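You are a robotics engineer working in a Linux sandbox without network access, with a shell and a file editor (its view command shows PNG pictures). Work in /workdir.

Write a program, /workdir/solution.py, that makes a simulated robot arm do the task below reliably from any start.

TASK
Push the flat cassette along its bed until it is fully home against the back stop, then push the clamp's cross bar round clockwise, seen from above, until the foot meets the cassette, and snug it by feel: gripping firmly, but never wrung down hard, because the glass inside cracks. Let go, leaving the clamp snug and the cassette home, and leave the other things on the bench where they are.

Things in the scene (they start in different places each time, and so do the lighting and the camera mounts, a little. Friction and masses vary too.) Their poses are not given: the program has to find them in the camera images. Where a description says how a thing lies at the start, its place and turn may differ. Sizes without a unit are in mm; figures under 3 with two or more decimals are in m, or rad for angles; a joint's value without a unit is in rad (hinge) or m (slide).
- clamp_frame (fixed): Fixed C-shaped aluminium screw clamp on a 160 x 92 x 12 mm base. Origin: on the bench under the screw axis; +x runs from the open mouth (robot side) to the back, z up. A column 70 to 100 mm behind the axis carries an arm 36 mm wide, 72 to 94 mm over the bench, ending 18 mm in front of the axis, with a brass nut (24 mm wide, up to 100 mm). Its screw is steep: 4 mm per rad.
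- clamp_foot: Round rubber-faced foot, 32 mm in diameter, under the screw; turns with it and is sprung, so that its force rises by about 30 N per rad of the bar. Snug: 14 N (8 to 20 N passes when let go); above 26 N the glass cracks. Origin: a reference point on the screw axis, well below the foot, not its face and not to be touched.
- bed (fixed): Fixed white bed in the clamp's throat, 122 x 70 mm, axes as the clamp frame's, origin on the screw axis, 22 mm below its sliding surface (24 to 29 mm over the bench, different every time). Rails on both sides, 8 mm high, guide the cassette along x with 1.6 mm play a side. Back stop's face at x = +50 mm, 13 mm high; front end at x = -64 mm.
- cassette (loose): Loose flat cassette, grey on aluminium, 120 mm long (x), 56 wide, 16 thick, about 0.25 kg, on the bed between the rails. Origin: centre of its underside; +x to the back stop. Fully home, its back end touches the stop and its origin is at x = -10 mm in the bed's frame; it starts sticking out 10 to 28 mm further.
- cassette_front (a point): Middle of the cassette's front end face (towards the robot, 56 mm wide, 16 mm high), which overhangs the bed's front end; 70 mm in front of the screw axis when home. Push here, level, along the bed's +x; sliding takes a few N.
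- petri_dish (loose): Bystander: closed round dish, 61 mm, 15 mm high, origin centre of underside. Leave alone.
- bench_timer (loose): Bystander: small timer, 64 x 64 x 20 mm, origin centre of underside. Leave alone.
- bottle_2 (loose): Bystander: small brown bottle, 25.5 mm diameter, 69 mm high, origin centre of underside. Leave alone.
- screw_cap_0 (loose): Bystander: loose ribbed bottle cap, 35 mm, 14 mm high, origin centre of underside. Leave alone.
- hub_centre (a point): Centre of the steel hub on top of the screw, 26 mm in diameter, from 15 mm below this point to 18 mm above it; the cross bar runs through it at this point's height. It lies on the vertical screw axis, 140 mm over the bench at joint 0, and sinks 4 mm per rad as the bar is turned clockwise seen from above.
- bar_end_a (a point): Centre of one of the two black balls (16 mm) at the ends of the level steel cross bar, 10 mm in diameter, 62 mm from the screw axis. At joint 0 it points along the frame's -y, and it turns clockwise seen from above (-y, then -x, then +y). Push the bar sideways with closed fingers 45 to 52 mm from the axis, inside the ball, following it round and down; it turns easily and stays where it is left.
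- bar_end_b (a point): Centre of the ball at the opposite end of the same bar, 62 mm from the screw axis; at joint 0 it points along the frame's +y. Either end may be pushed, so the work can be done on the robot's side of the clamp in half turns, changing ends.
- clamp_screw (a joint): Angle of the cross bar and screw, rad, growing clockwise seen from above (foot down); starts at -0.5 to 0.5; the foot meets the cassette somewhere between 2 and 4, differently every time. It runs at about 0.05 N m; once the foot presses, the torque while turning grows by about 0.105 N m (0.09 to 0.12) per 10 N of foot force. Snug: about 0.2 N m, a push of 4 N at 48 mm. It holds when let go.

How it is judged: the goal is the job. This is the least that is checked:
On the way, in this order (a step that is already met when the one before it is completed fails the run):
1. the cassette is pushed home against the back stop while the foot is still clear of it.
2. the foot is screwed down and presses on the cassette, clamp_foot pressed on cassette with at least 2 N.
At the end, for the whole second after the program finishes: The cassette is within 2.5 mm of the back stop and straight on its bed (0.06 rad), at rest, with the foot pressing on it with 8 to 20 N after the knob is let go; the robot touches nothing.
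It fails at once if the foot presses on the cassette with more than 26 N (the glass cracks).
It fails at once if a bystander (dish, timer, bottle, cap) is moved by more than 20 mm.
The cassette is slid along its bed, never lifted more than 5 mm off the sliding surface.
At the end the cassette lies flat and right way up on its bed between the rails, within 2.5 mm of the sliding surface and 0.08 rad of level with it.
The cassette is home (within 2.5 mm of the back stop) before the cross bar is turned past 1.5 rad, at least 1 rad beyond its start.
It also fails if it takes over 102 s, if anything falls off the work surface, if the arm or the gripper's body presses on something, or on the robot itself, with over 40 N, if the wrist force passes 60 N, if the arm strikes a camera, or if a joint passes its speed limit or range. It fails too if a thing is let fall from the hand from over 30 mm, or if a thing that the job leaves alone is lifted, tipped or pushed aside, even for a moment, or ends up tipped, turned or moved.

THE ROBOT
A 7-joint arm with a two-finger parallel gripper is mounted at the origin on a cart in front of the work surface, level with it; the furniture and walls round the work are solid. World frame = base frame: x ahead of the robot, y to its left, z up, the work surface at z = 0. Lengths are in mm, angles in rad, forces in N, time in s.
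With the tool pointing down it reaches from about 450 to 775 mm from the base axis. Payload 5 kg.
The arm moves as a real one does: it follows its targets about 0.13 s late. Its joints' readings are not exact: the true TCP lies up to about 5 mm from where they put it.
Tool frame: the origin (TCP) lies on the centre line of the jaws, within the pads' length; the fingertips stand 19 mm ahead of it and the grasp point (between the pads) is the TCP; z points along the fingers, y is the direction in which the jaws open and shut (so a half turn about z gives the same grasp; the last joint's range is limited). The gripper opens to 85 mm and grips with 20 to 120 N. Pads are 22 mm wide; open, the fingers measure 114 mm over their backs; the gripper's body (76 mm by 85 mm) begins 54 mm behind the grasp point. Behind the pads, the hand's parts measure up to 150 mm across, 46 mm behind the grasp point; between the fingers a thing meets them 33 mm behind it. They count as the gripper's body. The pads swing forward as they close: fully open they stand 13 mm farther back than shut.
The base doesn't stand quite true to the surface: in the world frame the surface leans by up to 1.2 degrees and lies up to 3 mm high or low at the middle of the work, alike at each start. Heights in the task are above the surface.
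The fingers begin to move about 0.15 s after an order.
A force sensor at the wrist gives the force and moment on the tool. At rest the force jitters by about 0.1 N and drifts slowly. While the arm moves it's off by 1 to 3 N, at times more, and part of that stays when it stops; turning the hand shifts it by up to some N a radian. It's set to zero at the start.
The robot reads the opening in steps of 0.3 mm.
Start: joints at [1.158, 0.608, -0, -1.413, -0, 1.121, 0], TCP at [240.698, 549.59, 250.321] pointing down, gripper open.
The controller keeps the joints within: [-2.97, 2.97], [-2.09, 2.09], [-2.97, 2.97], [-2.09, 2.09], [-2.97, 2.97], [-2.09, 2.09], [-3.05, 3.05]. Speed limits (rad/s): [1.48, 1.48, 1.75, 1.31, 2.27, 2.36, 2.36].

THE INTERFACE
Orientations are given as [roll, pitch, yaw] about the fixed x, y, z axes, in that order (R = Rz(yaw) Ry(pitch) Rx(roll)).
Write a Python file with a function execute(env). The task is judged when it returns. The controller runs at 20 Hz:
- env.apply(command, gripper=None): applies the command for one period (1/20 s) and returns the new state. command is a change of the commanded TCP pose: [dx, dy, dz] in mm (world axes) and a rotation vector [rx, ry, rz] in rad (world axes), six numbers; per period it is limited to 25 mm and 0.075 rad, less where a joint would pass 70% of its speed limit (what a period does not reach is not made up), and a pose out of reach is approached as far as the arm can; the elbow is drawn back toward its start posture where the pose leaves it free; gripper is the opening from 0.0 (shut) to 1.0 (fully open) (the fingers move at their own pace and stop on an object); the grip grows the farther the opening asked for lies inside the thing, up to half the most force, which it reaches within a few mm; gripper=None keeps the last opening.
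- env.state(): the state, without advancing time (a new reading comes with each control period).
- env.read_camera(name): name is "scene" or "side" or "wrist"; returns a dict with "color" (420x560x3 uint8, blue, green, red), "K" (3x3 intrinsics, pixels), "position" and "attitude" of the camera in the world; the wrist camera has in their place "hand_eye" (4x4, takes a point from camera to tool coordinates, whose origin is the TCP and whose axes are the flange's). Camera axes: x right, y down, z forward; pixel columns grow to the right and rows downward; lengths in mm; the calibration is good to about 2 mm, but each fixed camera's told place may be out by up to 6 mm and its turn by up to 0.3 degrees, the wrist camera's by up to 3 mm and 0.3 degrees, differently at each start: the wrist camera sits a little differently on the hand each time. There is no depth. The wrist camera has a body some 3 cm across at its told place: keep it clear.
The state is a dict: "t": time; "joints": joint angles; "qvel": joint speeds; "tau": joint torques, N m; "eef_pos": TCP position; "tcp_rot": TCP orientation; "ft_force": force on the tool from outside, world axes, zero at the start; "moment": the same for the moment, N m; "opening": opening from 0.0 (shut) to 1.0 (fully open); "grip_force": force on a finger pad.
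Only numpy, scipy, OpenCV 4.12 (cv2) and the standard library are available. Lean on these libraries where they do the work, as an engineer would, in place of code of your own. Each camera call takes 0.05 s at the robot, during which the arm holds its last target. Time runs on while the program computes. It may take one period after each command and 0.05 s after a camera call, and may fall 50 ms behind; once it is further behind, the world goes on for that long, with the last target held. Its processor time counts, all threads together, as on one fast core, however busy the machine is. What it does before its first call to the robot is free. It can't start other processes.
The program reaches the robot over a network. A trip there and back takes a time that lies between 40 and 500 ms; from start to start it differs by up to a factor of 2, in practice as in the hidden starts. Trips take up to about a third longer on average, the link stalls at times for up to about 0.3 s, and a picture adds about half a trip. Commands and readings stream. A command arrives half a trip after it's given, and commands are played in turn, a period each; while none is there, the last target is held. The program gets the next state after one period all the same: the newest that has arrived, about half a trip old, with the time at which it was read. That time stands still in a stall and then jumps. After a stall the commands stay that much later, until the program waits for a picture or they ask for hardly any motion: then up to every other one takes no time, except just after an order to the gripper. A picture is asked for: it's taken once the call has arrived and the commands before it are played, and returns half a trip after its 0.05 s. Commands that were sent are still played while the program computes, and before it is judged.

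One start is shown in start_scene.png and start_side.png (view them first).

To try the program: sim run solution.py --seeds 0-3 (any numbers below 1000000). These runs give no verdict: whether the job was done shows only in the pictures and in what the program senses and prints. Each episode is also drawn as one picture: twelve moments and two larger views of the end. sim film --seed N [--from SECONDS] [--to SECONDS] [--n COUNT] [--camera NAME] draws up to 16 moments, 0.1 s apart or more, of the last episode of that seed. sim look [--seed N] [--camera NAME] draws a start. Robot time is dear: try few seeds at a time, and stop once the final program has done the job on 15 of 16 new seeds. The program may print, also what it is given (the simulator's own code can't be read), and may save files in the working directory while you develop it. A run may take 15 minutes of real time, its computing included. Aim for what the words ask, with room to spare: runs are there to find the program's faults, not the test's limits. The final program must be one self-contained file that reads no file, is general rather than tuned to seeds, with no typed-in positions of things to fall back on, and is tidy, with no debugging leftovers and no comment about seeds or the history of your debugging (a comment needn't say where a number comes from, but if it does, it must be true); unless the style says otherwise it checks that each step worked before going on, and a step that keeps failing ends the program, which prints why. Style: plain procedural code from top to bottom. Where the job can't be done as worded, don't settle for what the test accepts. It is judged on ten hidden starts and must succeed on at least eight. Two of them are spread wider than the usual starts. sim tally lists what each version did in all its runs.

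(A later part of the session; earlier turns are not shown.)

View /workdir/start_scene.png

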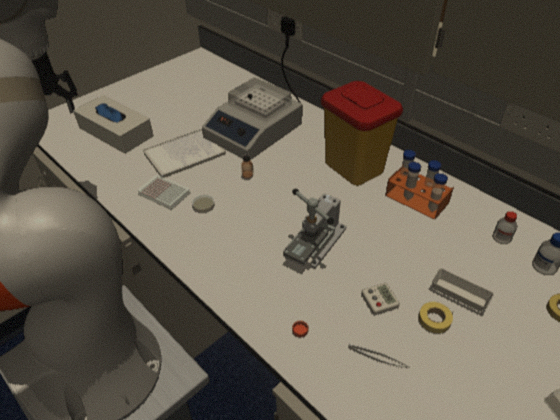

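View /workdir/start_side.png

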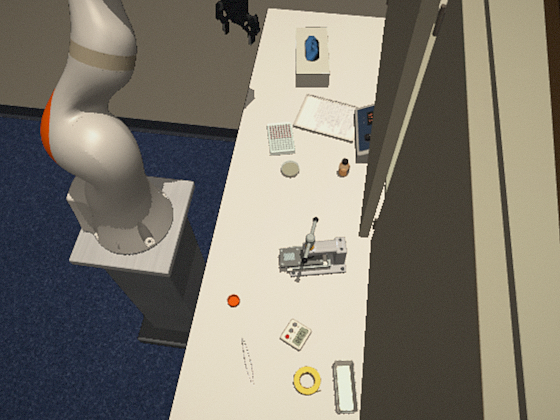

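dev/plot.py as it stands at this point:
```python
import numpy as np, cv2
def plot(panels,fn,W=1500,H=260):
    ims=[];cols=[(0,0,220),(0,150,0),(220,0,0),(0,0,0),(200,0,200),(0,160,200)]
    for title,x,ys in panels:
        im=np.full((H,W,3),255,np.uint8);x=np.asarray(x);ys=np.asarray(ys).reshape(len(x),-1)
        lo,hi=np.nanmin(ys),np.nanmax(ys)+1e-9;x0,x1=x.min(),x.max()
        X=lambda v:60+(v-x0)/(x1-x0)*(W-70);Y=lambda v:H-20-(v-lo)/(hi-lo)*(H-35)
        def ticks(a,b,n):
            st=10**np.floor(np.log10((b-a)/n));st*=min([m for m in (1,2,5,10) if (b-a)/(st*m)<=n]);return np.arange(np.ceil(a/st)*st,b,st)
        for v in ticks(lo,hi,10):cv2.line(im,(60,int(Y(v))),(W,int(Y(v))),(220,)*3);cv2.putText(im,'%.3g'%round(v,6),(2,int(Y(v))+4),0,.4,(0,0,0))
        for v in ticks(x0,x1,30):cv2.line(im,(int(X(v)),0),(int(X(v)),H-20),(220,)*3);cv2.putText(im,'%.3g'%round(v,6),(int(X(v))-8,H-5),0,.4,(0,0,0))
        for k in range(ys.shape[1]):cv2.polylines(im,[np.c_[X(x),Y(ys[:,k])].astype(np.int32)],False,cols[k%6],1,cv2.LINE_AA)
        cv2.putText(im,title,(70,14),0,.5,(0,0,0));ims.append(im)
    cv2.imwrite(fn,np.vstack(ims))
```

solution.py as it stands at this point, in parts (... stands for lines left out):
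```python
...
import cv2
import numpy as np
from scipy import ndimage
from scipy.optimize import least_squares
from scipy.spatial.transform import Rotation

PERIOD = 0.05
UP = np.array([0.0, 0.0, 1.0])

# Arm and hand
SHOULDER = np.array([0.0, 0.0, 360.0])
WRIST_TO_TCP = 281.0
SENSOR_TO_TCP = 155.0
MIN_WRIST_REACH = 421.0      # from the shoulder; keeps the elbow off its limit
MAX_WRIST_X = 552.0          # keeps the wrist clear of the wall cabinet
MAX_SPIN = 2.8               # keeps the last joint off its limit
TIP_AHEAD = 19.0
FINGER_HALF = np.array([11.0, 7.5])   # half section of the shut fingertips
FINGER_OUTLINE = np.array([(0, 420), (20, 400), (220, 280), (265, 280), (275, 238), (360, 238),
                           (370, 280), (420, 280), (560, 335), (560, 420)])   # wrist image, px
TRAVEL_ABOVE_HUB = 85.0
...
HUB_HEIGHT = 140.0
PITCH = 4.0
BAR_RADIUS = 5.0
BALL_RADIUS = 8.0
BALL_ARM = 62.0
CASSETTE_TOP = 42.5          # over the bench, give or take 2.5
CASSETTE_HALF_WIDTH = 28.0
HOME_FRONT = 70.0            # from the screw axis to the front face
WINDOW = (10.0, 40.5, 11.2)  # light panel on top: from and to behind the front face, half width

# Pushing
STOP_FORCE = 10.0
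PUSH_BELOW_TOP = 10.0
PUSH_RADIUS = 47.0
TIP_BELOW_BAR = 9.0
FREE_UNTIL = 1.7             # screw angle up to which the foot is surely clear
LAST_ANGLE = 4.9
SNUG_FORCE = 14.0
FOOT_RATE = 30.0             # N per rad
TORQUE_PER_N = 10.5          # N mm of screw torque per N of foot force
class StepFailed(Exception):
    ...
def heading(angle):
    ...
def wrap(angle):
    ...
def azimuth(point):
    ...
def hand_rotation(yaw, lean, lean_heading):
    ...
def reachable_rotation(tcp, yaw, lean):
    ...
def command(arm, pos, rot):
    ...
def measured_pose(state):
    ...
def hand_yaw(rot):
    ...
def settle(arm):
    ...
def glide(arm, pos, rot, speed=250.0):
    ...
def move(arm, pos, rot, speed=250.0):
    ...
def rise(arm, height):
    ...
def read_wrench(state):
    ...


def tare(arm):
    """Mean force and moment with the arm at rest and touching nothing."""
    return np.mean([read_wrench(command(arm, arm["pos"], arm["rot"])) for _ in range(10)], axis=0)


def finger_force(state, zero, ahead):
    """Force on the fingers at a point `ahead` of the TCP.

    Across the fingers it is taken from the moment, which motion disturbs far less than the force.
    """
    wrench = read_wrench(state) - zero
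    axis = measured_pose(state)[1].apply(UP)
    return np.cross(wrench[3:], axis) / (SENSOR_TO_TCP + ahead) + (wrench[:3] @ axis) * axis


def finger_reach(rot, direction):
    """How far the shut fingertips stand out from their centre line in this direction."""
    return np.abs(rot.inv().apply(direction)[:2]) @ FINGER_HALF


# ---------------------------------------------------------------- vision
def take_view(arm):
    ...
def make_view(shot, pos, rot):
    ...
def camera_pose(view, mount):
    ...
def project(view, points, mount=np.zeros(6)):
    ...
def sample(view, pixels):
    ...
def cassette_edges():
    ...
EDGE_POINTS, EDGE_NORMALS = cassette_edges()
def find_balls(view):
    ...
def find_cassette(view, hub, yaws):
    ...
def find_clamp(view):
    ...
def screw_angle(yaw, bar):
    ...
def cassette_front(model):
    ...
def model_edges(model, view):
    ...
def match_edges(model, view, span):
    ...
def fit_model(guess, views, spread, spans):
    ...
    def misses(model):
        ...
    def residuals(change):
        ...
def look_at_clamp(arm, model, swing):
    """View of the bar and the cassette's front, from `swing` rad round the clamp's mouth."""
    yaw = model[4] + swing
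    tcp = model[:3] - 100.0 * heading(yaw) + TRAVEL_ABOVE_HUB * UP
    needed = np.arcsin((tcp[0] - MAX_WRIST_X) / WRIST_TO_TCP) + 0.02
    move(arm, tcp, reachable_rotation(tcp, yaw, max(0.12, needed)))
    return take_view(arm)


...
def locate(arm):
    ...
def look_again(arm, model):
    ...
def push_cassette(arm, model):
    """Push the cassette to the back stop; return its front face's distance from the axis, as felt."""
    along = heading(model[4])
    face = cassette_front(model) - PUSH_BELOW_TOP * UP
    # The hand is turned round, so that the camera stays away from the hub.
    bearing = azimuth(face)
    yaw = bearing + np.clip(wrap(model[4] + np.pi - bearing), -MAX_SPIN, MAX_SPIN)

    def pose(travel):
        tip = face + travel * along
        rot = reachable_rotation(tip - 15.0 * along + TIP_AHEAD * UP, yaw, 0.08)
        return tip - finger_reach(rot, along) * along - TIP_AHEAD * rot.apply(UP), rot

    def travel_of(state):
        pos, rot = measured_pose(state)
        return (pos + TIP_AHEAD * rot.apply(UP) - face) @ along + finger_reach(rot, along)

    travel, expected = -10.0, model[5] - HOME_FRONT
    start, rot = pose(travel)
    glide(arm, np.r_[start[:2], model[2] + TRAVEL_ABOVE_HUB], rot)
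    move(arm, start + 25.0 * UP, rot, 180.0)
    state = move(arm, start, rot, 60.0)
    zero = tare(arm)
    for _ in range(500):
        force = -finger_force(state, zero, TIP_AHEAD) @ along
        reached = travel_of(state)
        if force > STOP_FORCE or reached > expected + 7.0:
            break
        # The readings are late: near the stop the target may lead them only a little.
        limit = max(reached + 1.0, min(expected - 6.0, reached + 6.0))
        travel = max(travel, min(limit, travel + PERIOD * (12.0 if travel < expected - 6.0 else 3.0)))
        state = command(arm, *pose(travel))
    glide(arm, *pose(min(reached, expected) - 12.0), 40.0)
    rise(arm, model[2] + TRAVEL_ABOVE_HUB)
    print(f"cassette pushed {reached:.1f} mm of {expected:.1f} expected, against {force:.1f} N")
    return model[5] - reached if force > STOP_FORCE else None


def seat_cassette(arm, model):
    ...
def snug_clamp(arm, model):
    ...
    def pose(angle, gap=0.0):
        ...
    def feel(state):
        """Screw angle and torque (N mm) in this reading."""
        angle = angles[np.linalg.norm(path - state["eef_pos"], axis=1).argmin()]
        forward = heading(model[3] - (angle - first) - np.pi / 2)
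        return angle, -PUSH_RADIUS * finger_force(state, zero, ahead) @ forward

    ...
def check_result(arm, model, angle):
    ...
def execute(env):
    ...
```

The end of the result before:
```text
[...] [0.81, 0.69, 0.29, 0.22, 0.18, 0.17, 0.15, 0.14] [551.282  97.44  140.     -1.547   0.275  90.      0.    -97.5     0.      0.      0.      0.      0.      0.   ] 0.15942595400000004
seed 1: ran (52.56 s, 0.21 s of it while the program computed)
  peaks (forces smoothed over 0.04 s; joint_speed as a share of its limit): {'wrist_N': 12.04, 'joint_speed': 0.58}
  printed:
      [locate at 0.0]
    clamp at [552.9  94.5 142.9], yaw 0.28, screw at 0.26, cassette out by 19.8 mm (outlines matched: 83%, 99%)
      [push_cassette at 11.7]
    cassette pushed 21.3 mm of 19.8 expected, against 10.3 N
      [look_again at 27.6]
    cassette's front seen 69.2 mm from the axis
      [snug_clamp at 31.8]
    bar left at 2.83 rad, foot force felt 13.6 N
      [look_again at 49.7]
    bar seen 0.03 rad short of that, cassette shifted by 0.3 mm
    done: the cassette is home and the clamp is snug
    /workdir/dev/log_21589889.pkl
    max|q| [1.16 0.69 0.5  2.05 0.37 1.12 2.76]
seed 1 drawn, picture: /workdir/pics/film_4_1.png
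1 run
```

```bash
cd /workdir; cat > dev/an.py <<'E'
import sys,pickle;sys.path[:0]=['.','dev']
from solution import *
from plot import plot
def snug(fn):
    log,pics,args=pickle.load(open(fn,'rb'))
    m=args['snug_clamp'][0];first=screw_angle(m[4],m[3])
    S=[s for p,s,c in log if p=='snug_clamp'];C=np.array([c for p,s,c in log if p=='snug_clamp'])
    z=np.abs(C).sum(1)<1e-9;i0=max(i for i in range(len(S)) if z[i] and z[i-9:i].all() and i>9 and i<len(S)//2)
    zero=np.mean([read_wrench(s) for s in S[i0-9:i0+1]],0);S=S[i0:];rows=[]
    for s in S:
        p,r=measured_pose(s);c=p+10*r.apply(UP)-m[:3];a=azimuth(c)-np.arctan2(18.3,47)
        rows.append((s['t'],a,*finger_force(s,zero,10),*(read_wrench(s)-zero)))
    R=np.array(rows);bar=np.unwrap(R[:,1]);bar+=wrap(bar[0]-m[3])+m[3]-bar[0];th=first+m[3]-bar
    fw=np.c_[np.sin(bar),-np.cos(bar)];rad=np.c_[np.cos(bar),np.sin(bar)]
    return dict(t=R[:,0],th=th,tq=-47*(R[:,2:4]*fw).sum(1),tqF=-47*(R[:,5:7]*fw).sum(1),fr=(R[:,2:4]*rad).sum(1),fz=R[:,7],mz=R[:,10],log=log)
if __name__=='__main__':
    d=snug(sys.argv[1]);S=[s for p,s,c in d['log'] if p=='push_cassette'][-260:]
    t=[s['t'] for s in S];g=lambda k:np.array([s[k] for s in S])
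    plot([('torque vs t (M red,F green, Mz blue)',d['t'],np.c_[d['tq'],d['tqF'],d['mz']]),('torque vs angle',d['th'],d['tq']),('radial, fz',d['t'],np.c_[d['fr'],d['fz']]),('push F',t,g('ft_force')),('push M/0.174',t,g('moment')/.174)],'dev/b.png')
E
python3 dev/an.py dev/log_21589889.pkl
```

View /workdir/dev/b.png

View /workdir/pics/film_4_1.png

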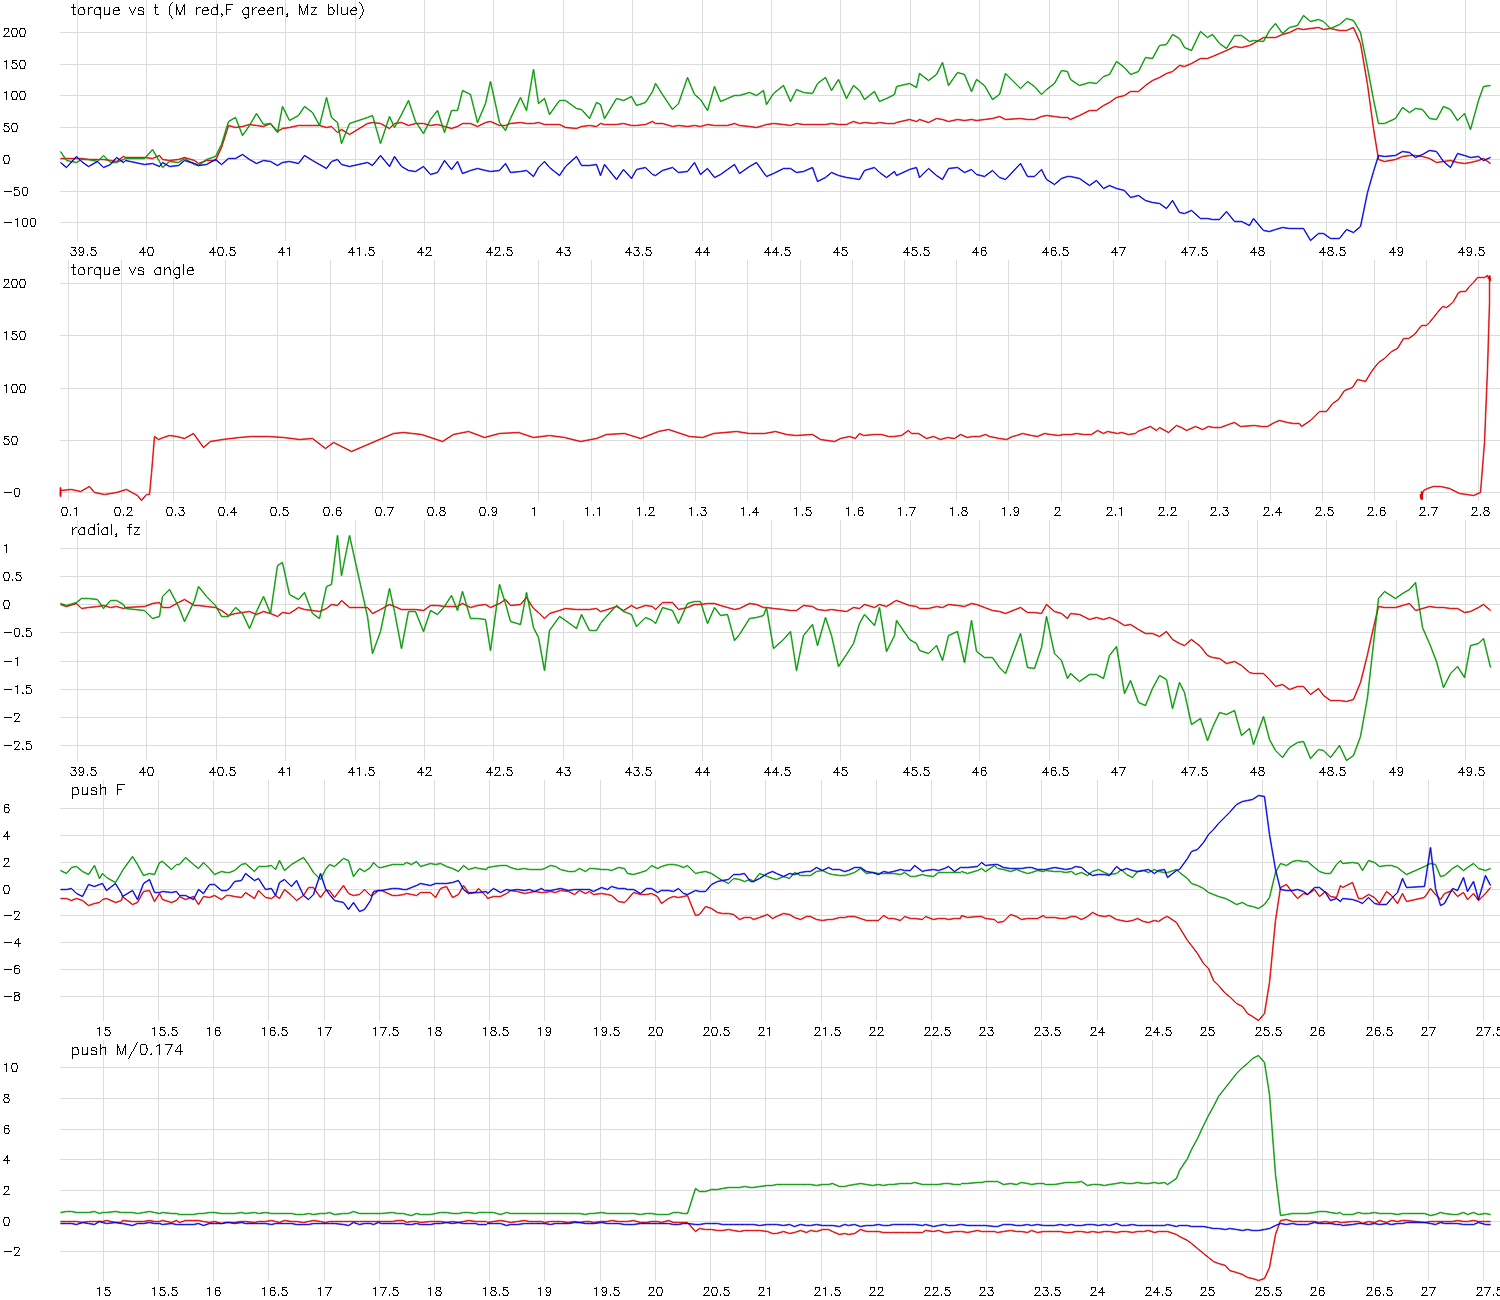

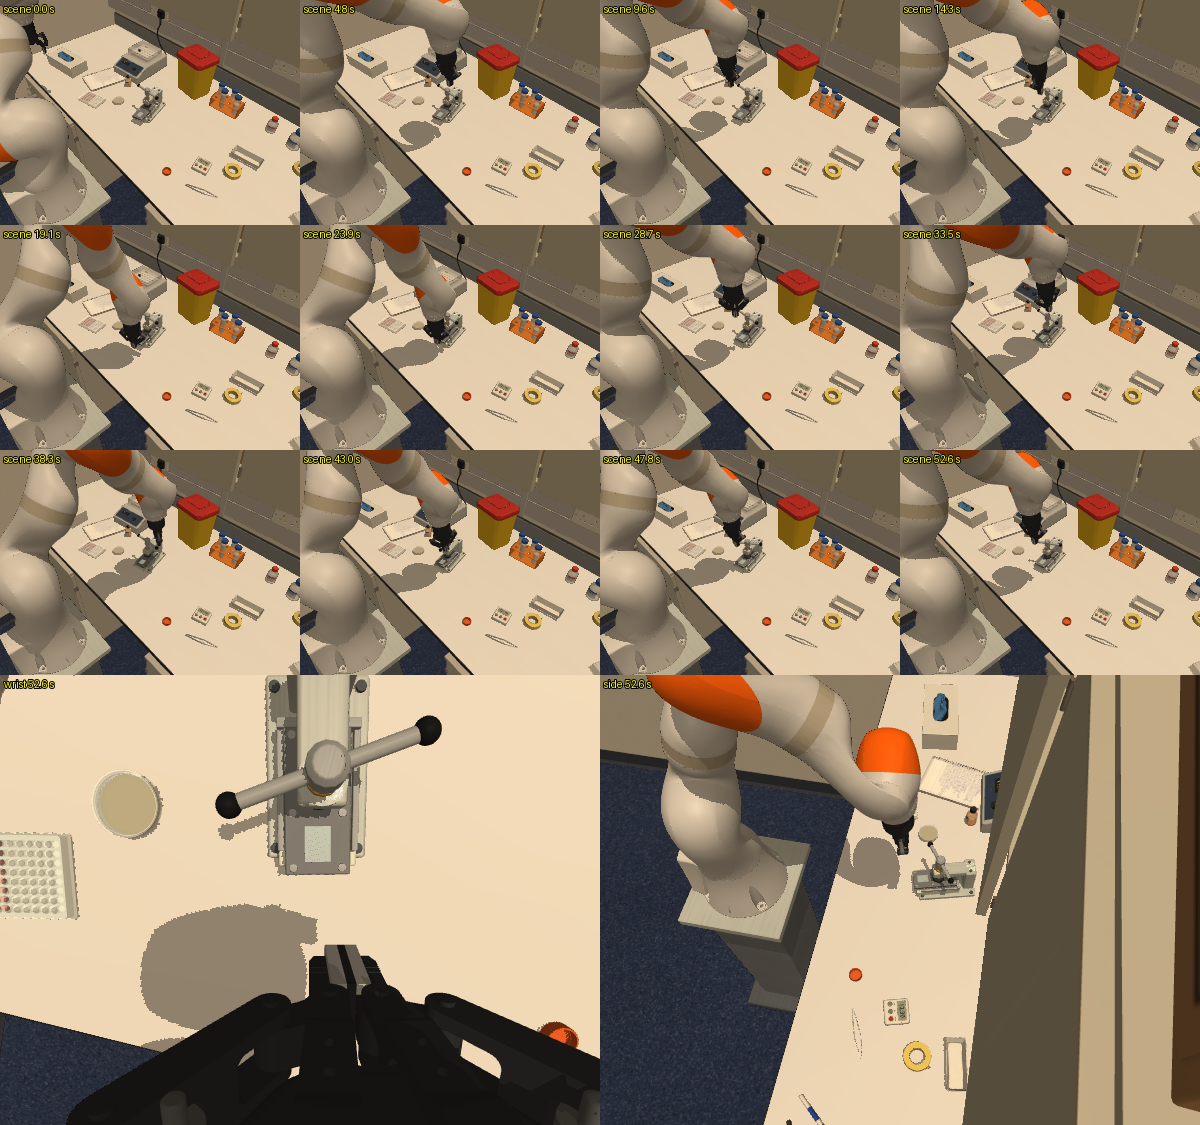

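```bash
cd /workdir; cat > dev/lever.py <<'E'
import sys,pickle;sys.path[:0]=['.','dev']
from solution import *
np.set_printoptions(precision=2,suppress=True,linewidth=200)
for fn in sys.argv[1:]:
  log,pics,args=pickle.load(open(fn,'rb'))
  for ph in ('push_cassette','snug_clamp'):
    S=[s for p,s,c in log if p==ph];S=list({s['t']:s for s in S}.values())[-90:]
    W=np.array([read_wrench(s) for s in S]);d=np.linalg.norm(W[4:,3:]-W[:-4,3:],axis=1);i=d.argmax()
    w=W[i-3:i+1].mean(0)-W[i+5:i+10].mean(0);R=measured_pose(S[i])[1].inv();F=R.apply(w[:3]);M=R.apply(w[3:])
    r0=np.cross(F,M)/(F@F);print(ph,'F',F,'M',M,'M.F',(M@F/np.linalg.norm(F)).round(1),'line:',[r0+F*(x-r0[0])/F[0] for x in (-11,11)])
E
python3 dev/lever.py dev/log_21589889.pkl
```

```text
push_cassette F [ 8.97  1.19 -7.58] M [-241.64 1831.91   37.79] M.F -23.6 line: [array([-11.  ,  -3.98, 213.7 ]), array([ 11.  ,  -1.07, 195.12])]
snug_clamp F [-2.37  2.76  2.52] M [-629.93 -514.42   13.46] M.F 24.4 line: [array([-11.  ,  12.63, 235.32]), array([ 11.  , -12.98, 211.93])]
```

```bash
cd /workdir; sim film --seed 1 --from 19.5 --to 25.4 --n 4 --camera wrist; sim film --seed 1 --from 19.5 --to 25.4 --n 4 --camera scene
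```

```text
picture: /workdir/pics/part_0_1.png
picture: /workdir/pics/part_1_1.png
```

View /workdir/pics/part_0_1.png

View /workdir/pics/part_1_1.png

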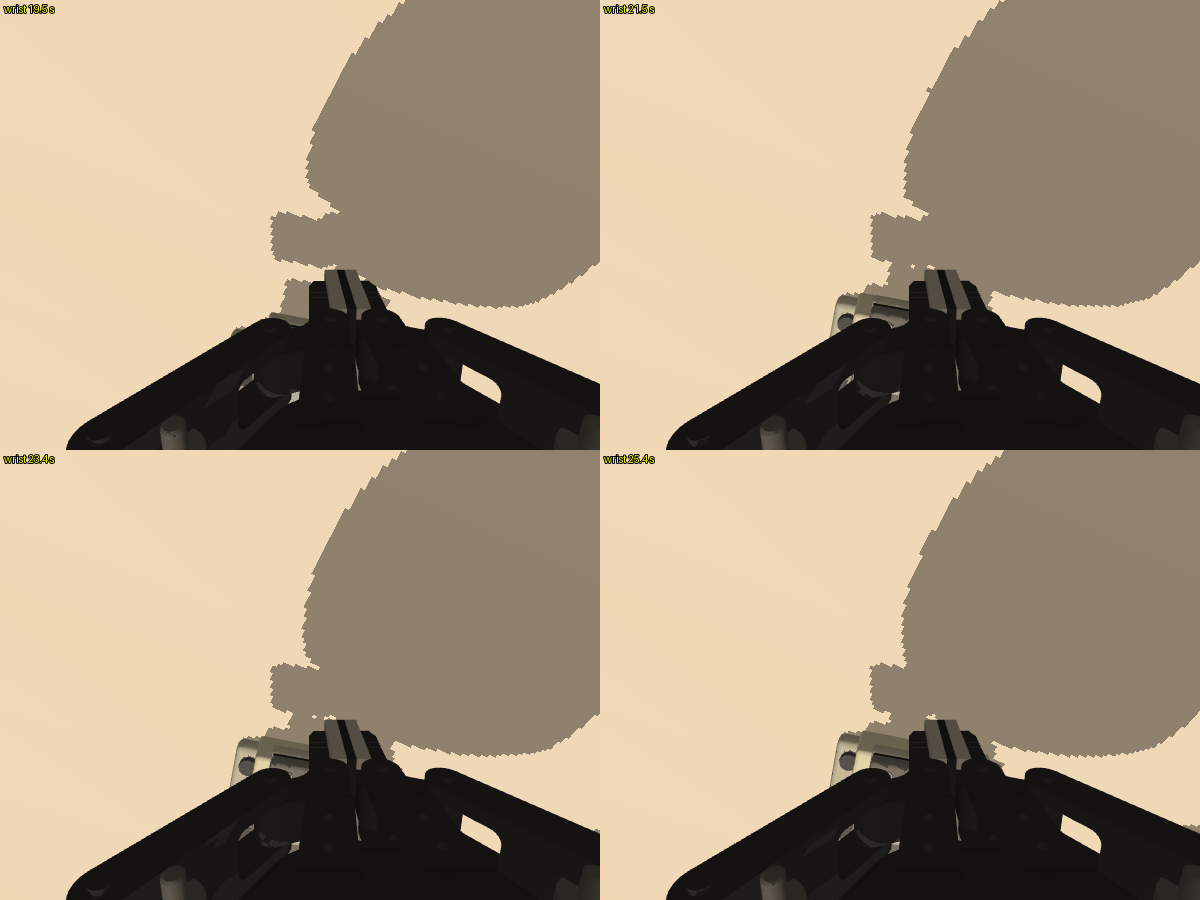

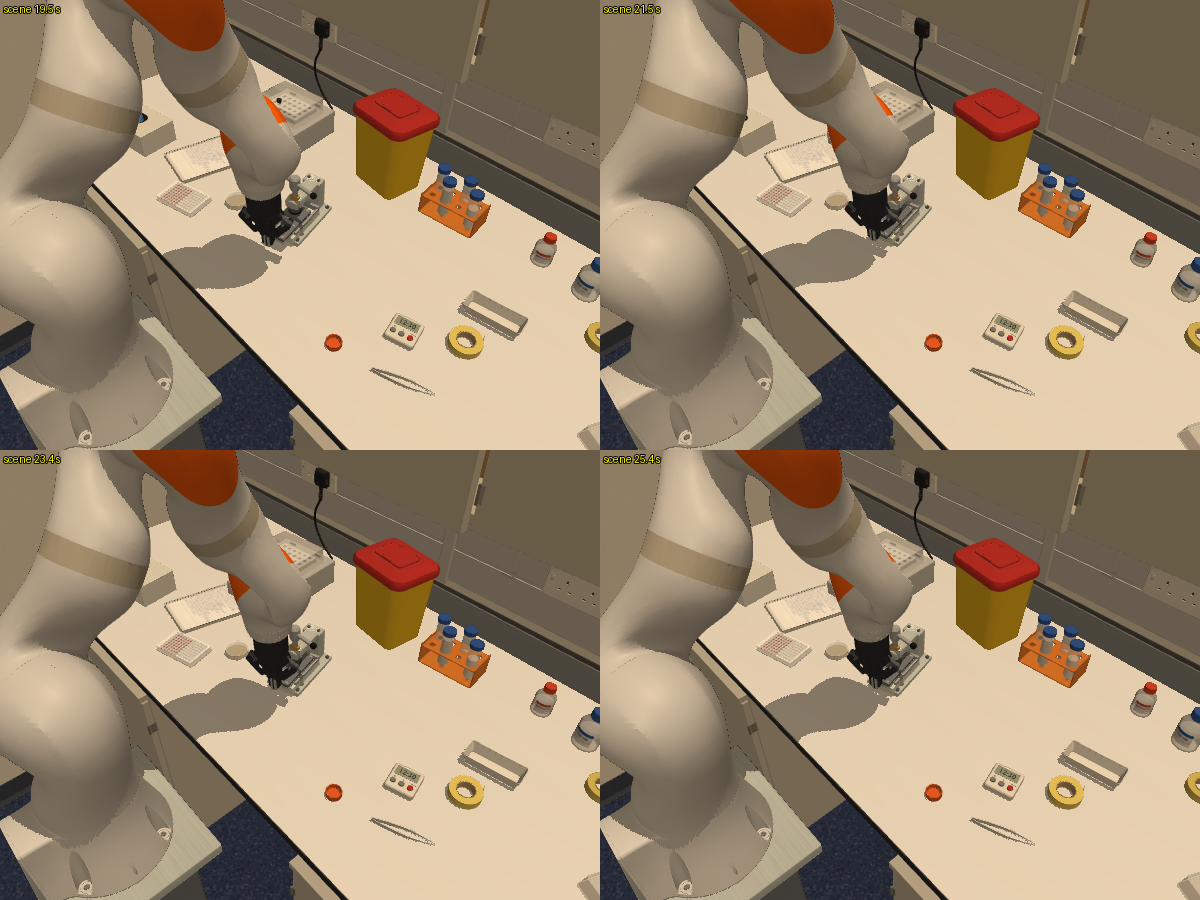

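```bash
cd /workdir; python3 - <<'E'
s=open('solution.py').read()
s=s.replace("SENSOR_TO_TCP = 155.0","SENSOR_TO_TCP = 197.0")
a=s.index("def finger_force");b=s.index("def finger_reach")
s=s[:a]+'''def push_force(state, zero, direction, ahead):
    """Force with which the fingers' leading edge pushes in this direction, `ahead` of the TCP.

    Across the fingers it is taken from the moment, which motion disturbs far less than the force.
    """
    wrench = read_wrench(state) - zero
    rot = measured_pose(state)[1]
    lever = (SENSOR_TO_TCP + ahead) * rot.apply(UP) + finger_reach(rot, direction) * direction
    force = (np.cross(wrench[3:], lever) + (wrench[:3] @ lever) * lever) / (lever @ lever)
    return -force @ direction


'''+s[b:]
s=s.replace("-finger_force(state, zero, TIP_AHEAD) @ along","push_force(state, zero, along, TIP_AHEAD)")
s=s.replace("-PUSH_RADIUS * finger_force(state, zero, ahead) @ forward","PUSH_RADIUS * push_force(state, zero, forward, ahead)")
s=s.replace("model[:3] - 100.0 * heading(yaw)","model[:3] - (model[5] + 2.0) * heading(yaw)")
s=s.replace("STOP_FORCE = 10.0","STOP_FORCE = 8.0")
open('solution.py','w').write(s)
E
cat > dev/an.py <<'E'
import sys,pickle;sys.path[:0]=['.','dev']
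from solution import *
from plot import plot
def snug(fn):
    log,pics,args=pickle.load(open(fn,'rb'))
    m=args['snug_clamp'][0];first=screw_angle(m[4],m[3])
    S=[s for p,s,c in log if p=='snug_clamp'];C=np.array([c for p,s,c in log if p=='snug_clamp'])
    z=np.abs(C).sum(1)<1e-9;i0=min(i for i in range(10,len(S)-1) if z[i-9:i+1].all() and not z[i+1])
    zero=np.mean([read_wrench(s) for s in S[i0-9:i0+1]],0);S=S[i0:];rows=[]
    for s in S:
        p,r=measured_pose(s);c=p+10*r.apply(UP)-m[:3];a=azimuth(c)-np.arctan2(18.3,47)
        rows.append((s['t'],a,47*push_force(s,zero,heading(a-np.pi/2),10)))
    R=np.array(rows);bar=np.unwrap(R[:,1]);bar+=wrap(bar[0]-m[3])+m[3]-bar[0];th=first+m[3]-bar
    e=np.argmax(th>th.max()-0.006);k=(th[:e]>th[e]-1.1);x,y=th[:e][k],R[:e,2][k]
    f=least_squares(lambda p:p[0]+p[1]*np.maximum(0,x-p[2])-y,[50,315,th[e]-.45]).x;d=th.max()-f[2]
    print(fn[-12:-4],'run %.0f slope %.0f knee %.2f past %.2f | foot by angle %.1f by torque %.1f'%(*f,d,30*d,f[1]*d/10.5))
    return th,R[:,2],pics,log
P=[];ims=[]
for fn in sys.argv[1:]:
    th,tq,pics,log=snug(fn);P.append((fn,th,tq));ims.append(np.hstack([cv2.resize(c['color'],None,fx=.65,fy=.65,interpolation=cv2.INTER_AREA) for c,_ in pics[:3]+pics[-2:]]))
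plot(P,'dev/b.png',H=200);cv2.imwrite('dev/a.png',np.vstack(ims))
E
cat > dev/go.sh <<'E'
cat solution.py dev/wrap.py > dev/run.py; sim run dev/run.py --seeds $1 | tee dev/out.txt | grep -v '^ *\['
L=$(grep -o '/workdir/dev/log_.*pkl' dev/out.txt); python3 dev/an.py $L; python3 dev/lever.py $L | sed 's/M.F.*line//'
E
bash dev/go.sh 2-5
```

View /workdir/dev/b.png

View /workdir/dev/a.png

```text
seed 2: ran (55.73 s, 0.33 s of it while the program computed)
  peaks (forces smoothed over 0.04 s; joint_speed as a share of its limit): {'wrist_N': 11.11, 'joint_speed': 0.6}
  printed:
    clamp at [533.8 -10.6 143.9], yaw -0.24, screw at 0.07, cassette out by 24.9 mm (outlines matched: 85%, 88%)
    cassette pushed 26.9 mm of 24.9 expected, against 8.1 N
    cassette's front seen 68.3 mm from the axis
    bar left at 3.86 rad, foot force felt 13.2 N
    bar seen 0.04 rad short of that, cassette shifted by -0.0 mm
    done: the cassette is home and the clamp is snug
    /workdir/dev/log_21615079.pkl
    max|q| [1.16 0.66 0.42 2.06 0.29 1.12 2.78]
seed 3: ran (62.95 s, 0.21 s of it while the program computed)
  peaks (forces smoothed over 0.04 s; joint_speed as a share of its limit): {'wrist_N': 10.95, 'joint_speed': 0.61}
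  printed:
    clamp at [573.2  23.8 146.3], yaw 0.05, screw at -0.11, cassette out by 23.7 mm (outlines matched: 89%, 98%)
    cassette pushed 25.9 mm of 23.7 expected, against 8.0 N
    cassette's front seen 68.7 mm from the axis
    bar left at 3.44 rad, foot force felt 13.5 N
    bar seen 0.01 rad short of that, cassette shifted by 0.2 mm
    done: the cassette is home and the clamp is snug
    /workdir/dev/log_21614416.pkl
    max|q| [1.16 0.69 0.49 2.03 0.35 1.12 2.78]
seed 4: ran (55.83 s, 0.25 s of it while the program computed)
  peaks (forces smoothed over 0.04 s; joint_speed as a share of its limit): {'wrist_N': 12.95, 'joint_speed': 0.63}
  printed:
    clamp at [561.8  49.8 140.3], yaw -0.24, screw at 0.40, cassette out by 23.3 mm (outlines matched: 85%, 97%)
    cassette pushed 24.6 mm of 23.3 expected, against 8.0 N
    cassette's front seen 68.7 mm from the axis
    bar left at 3.03 rad, foot force felt 13.2 N
    bar seen 0.03 rad short of that, cassette shifted by -0.1 mm
    done: the cassette is home and the clamp is snug
    /workdir/dev/log_21612634.pkl
    max|q| [1.16 0.7  0.46 2.03 0.28 1.12 2.72]
seed 5: ran (62.84 s, 0.37 s of it while the program computed)
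  peaks (forces smoothed over 0.04 s; joint_speed as a share of its limit): {'wrist_N': 13.89, 'joint_speed': 0.58}
  printed:
    clamp at [545.4 144.9 140.7], yaw -0.12, screw at 0.16, cassette out by 25.7 mm (outlines matched: 82%, 95%)
    cassette pushed 26.9 mm of 25.7 expected, against 9.3 N
    cassette's front seen 68.7 mm from the axis
    bar left at 3.50 rad, foot force felt 13.5 N
    bar seen 0.03 rad short of that, cassette shifted by 0.0 mm
    done: the cassette is home and the clamp is snug
    /workdir/dev/log_21612551.pkl
    max|q| [1.16 0.71 0.47 2.03 0.3  1.12 2.66]
seed 2 drawn, picture: /workdir/pics/film_8_2.png
seed 3 drawn, picture: /workdir/pics/film_8_3.png
seed 4 drawn, picture: /workdir/pics/film_8_4.png
seed 5 drawn, picture: /workdir/pics/film_8_5.png
4 run
21615079 run 41 slope 248 knee 3.27 past 0.58 | foot by angle 17.3 by torque 13.6
21614416 run 52 slope 266 knee 2.90 past 0.54 | foot by angle 16.2 by torque 13.7
21612634 run 40 slope 261 knee 2.48 past 0.55 | foot by angle 16.5 by torque 13.7
21612551 run 31 slope 298 knee 3.01 past 0.49 | foot by angle 14.8 by torque 14.0
push_cassette F [ 8.66  0.37 -6.74] M [ -56.75 1761.93  -36.97] : [array([-11.  ,   1.14, 211.8 ]), array([ 11.  ,   2.09, 194.69])]
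snug_clamp F [-2.96  2.04 -3.6 ] M [-393.3  -608.69   -3.29] : [array([-11.  ,   3.33, 190.61]), array([ 11.  , -11.84, 217.35])]
push_cassette F [ 7.96  2.95 -6.8 ] M [-498.47 1682.38   30.79] : [array([-11.  , -13.64, 218.27]), array([ 11.  ,  -5.49, 199.49])]
snug_clamp F [-1.94  3.3  -2.98] M [-656.52 -441.52   24.1 ] : [array([-11.  ,  14.42, 192.56]), array([ 11.  , -23.03, 226.36])]
push_cassette F [ 9.96  0.7  -8.17] M [-185.99 2000.6     4.03] : [array([-11.  ,   1.25, 210.04]), array([ 11.  ,   2.79, 192.  ])]
snug_clamp F [-2.37  3.62 -1.01] M [-739.89 -477.82   14.53] : [array([-11.  ,  23.13, 197.44]), array([ 11.  , -10.47, 206.77])]
push_cassette F [ 9.87  0.79 -9.  ] M [-170.08 2063.23   12.83] : [array([-11.  ,  -1.33, 219.11]), array([ 11.  ,   0.43, 199.05])]
snug_clamp F [-2.57  2.91 -3.43] M [-602.98 -494.     -0.76] : [array([-11.  ,  17.76, 182.38]), array([ 11.  ,  -7.19, 211.79])]
```

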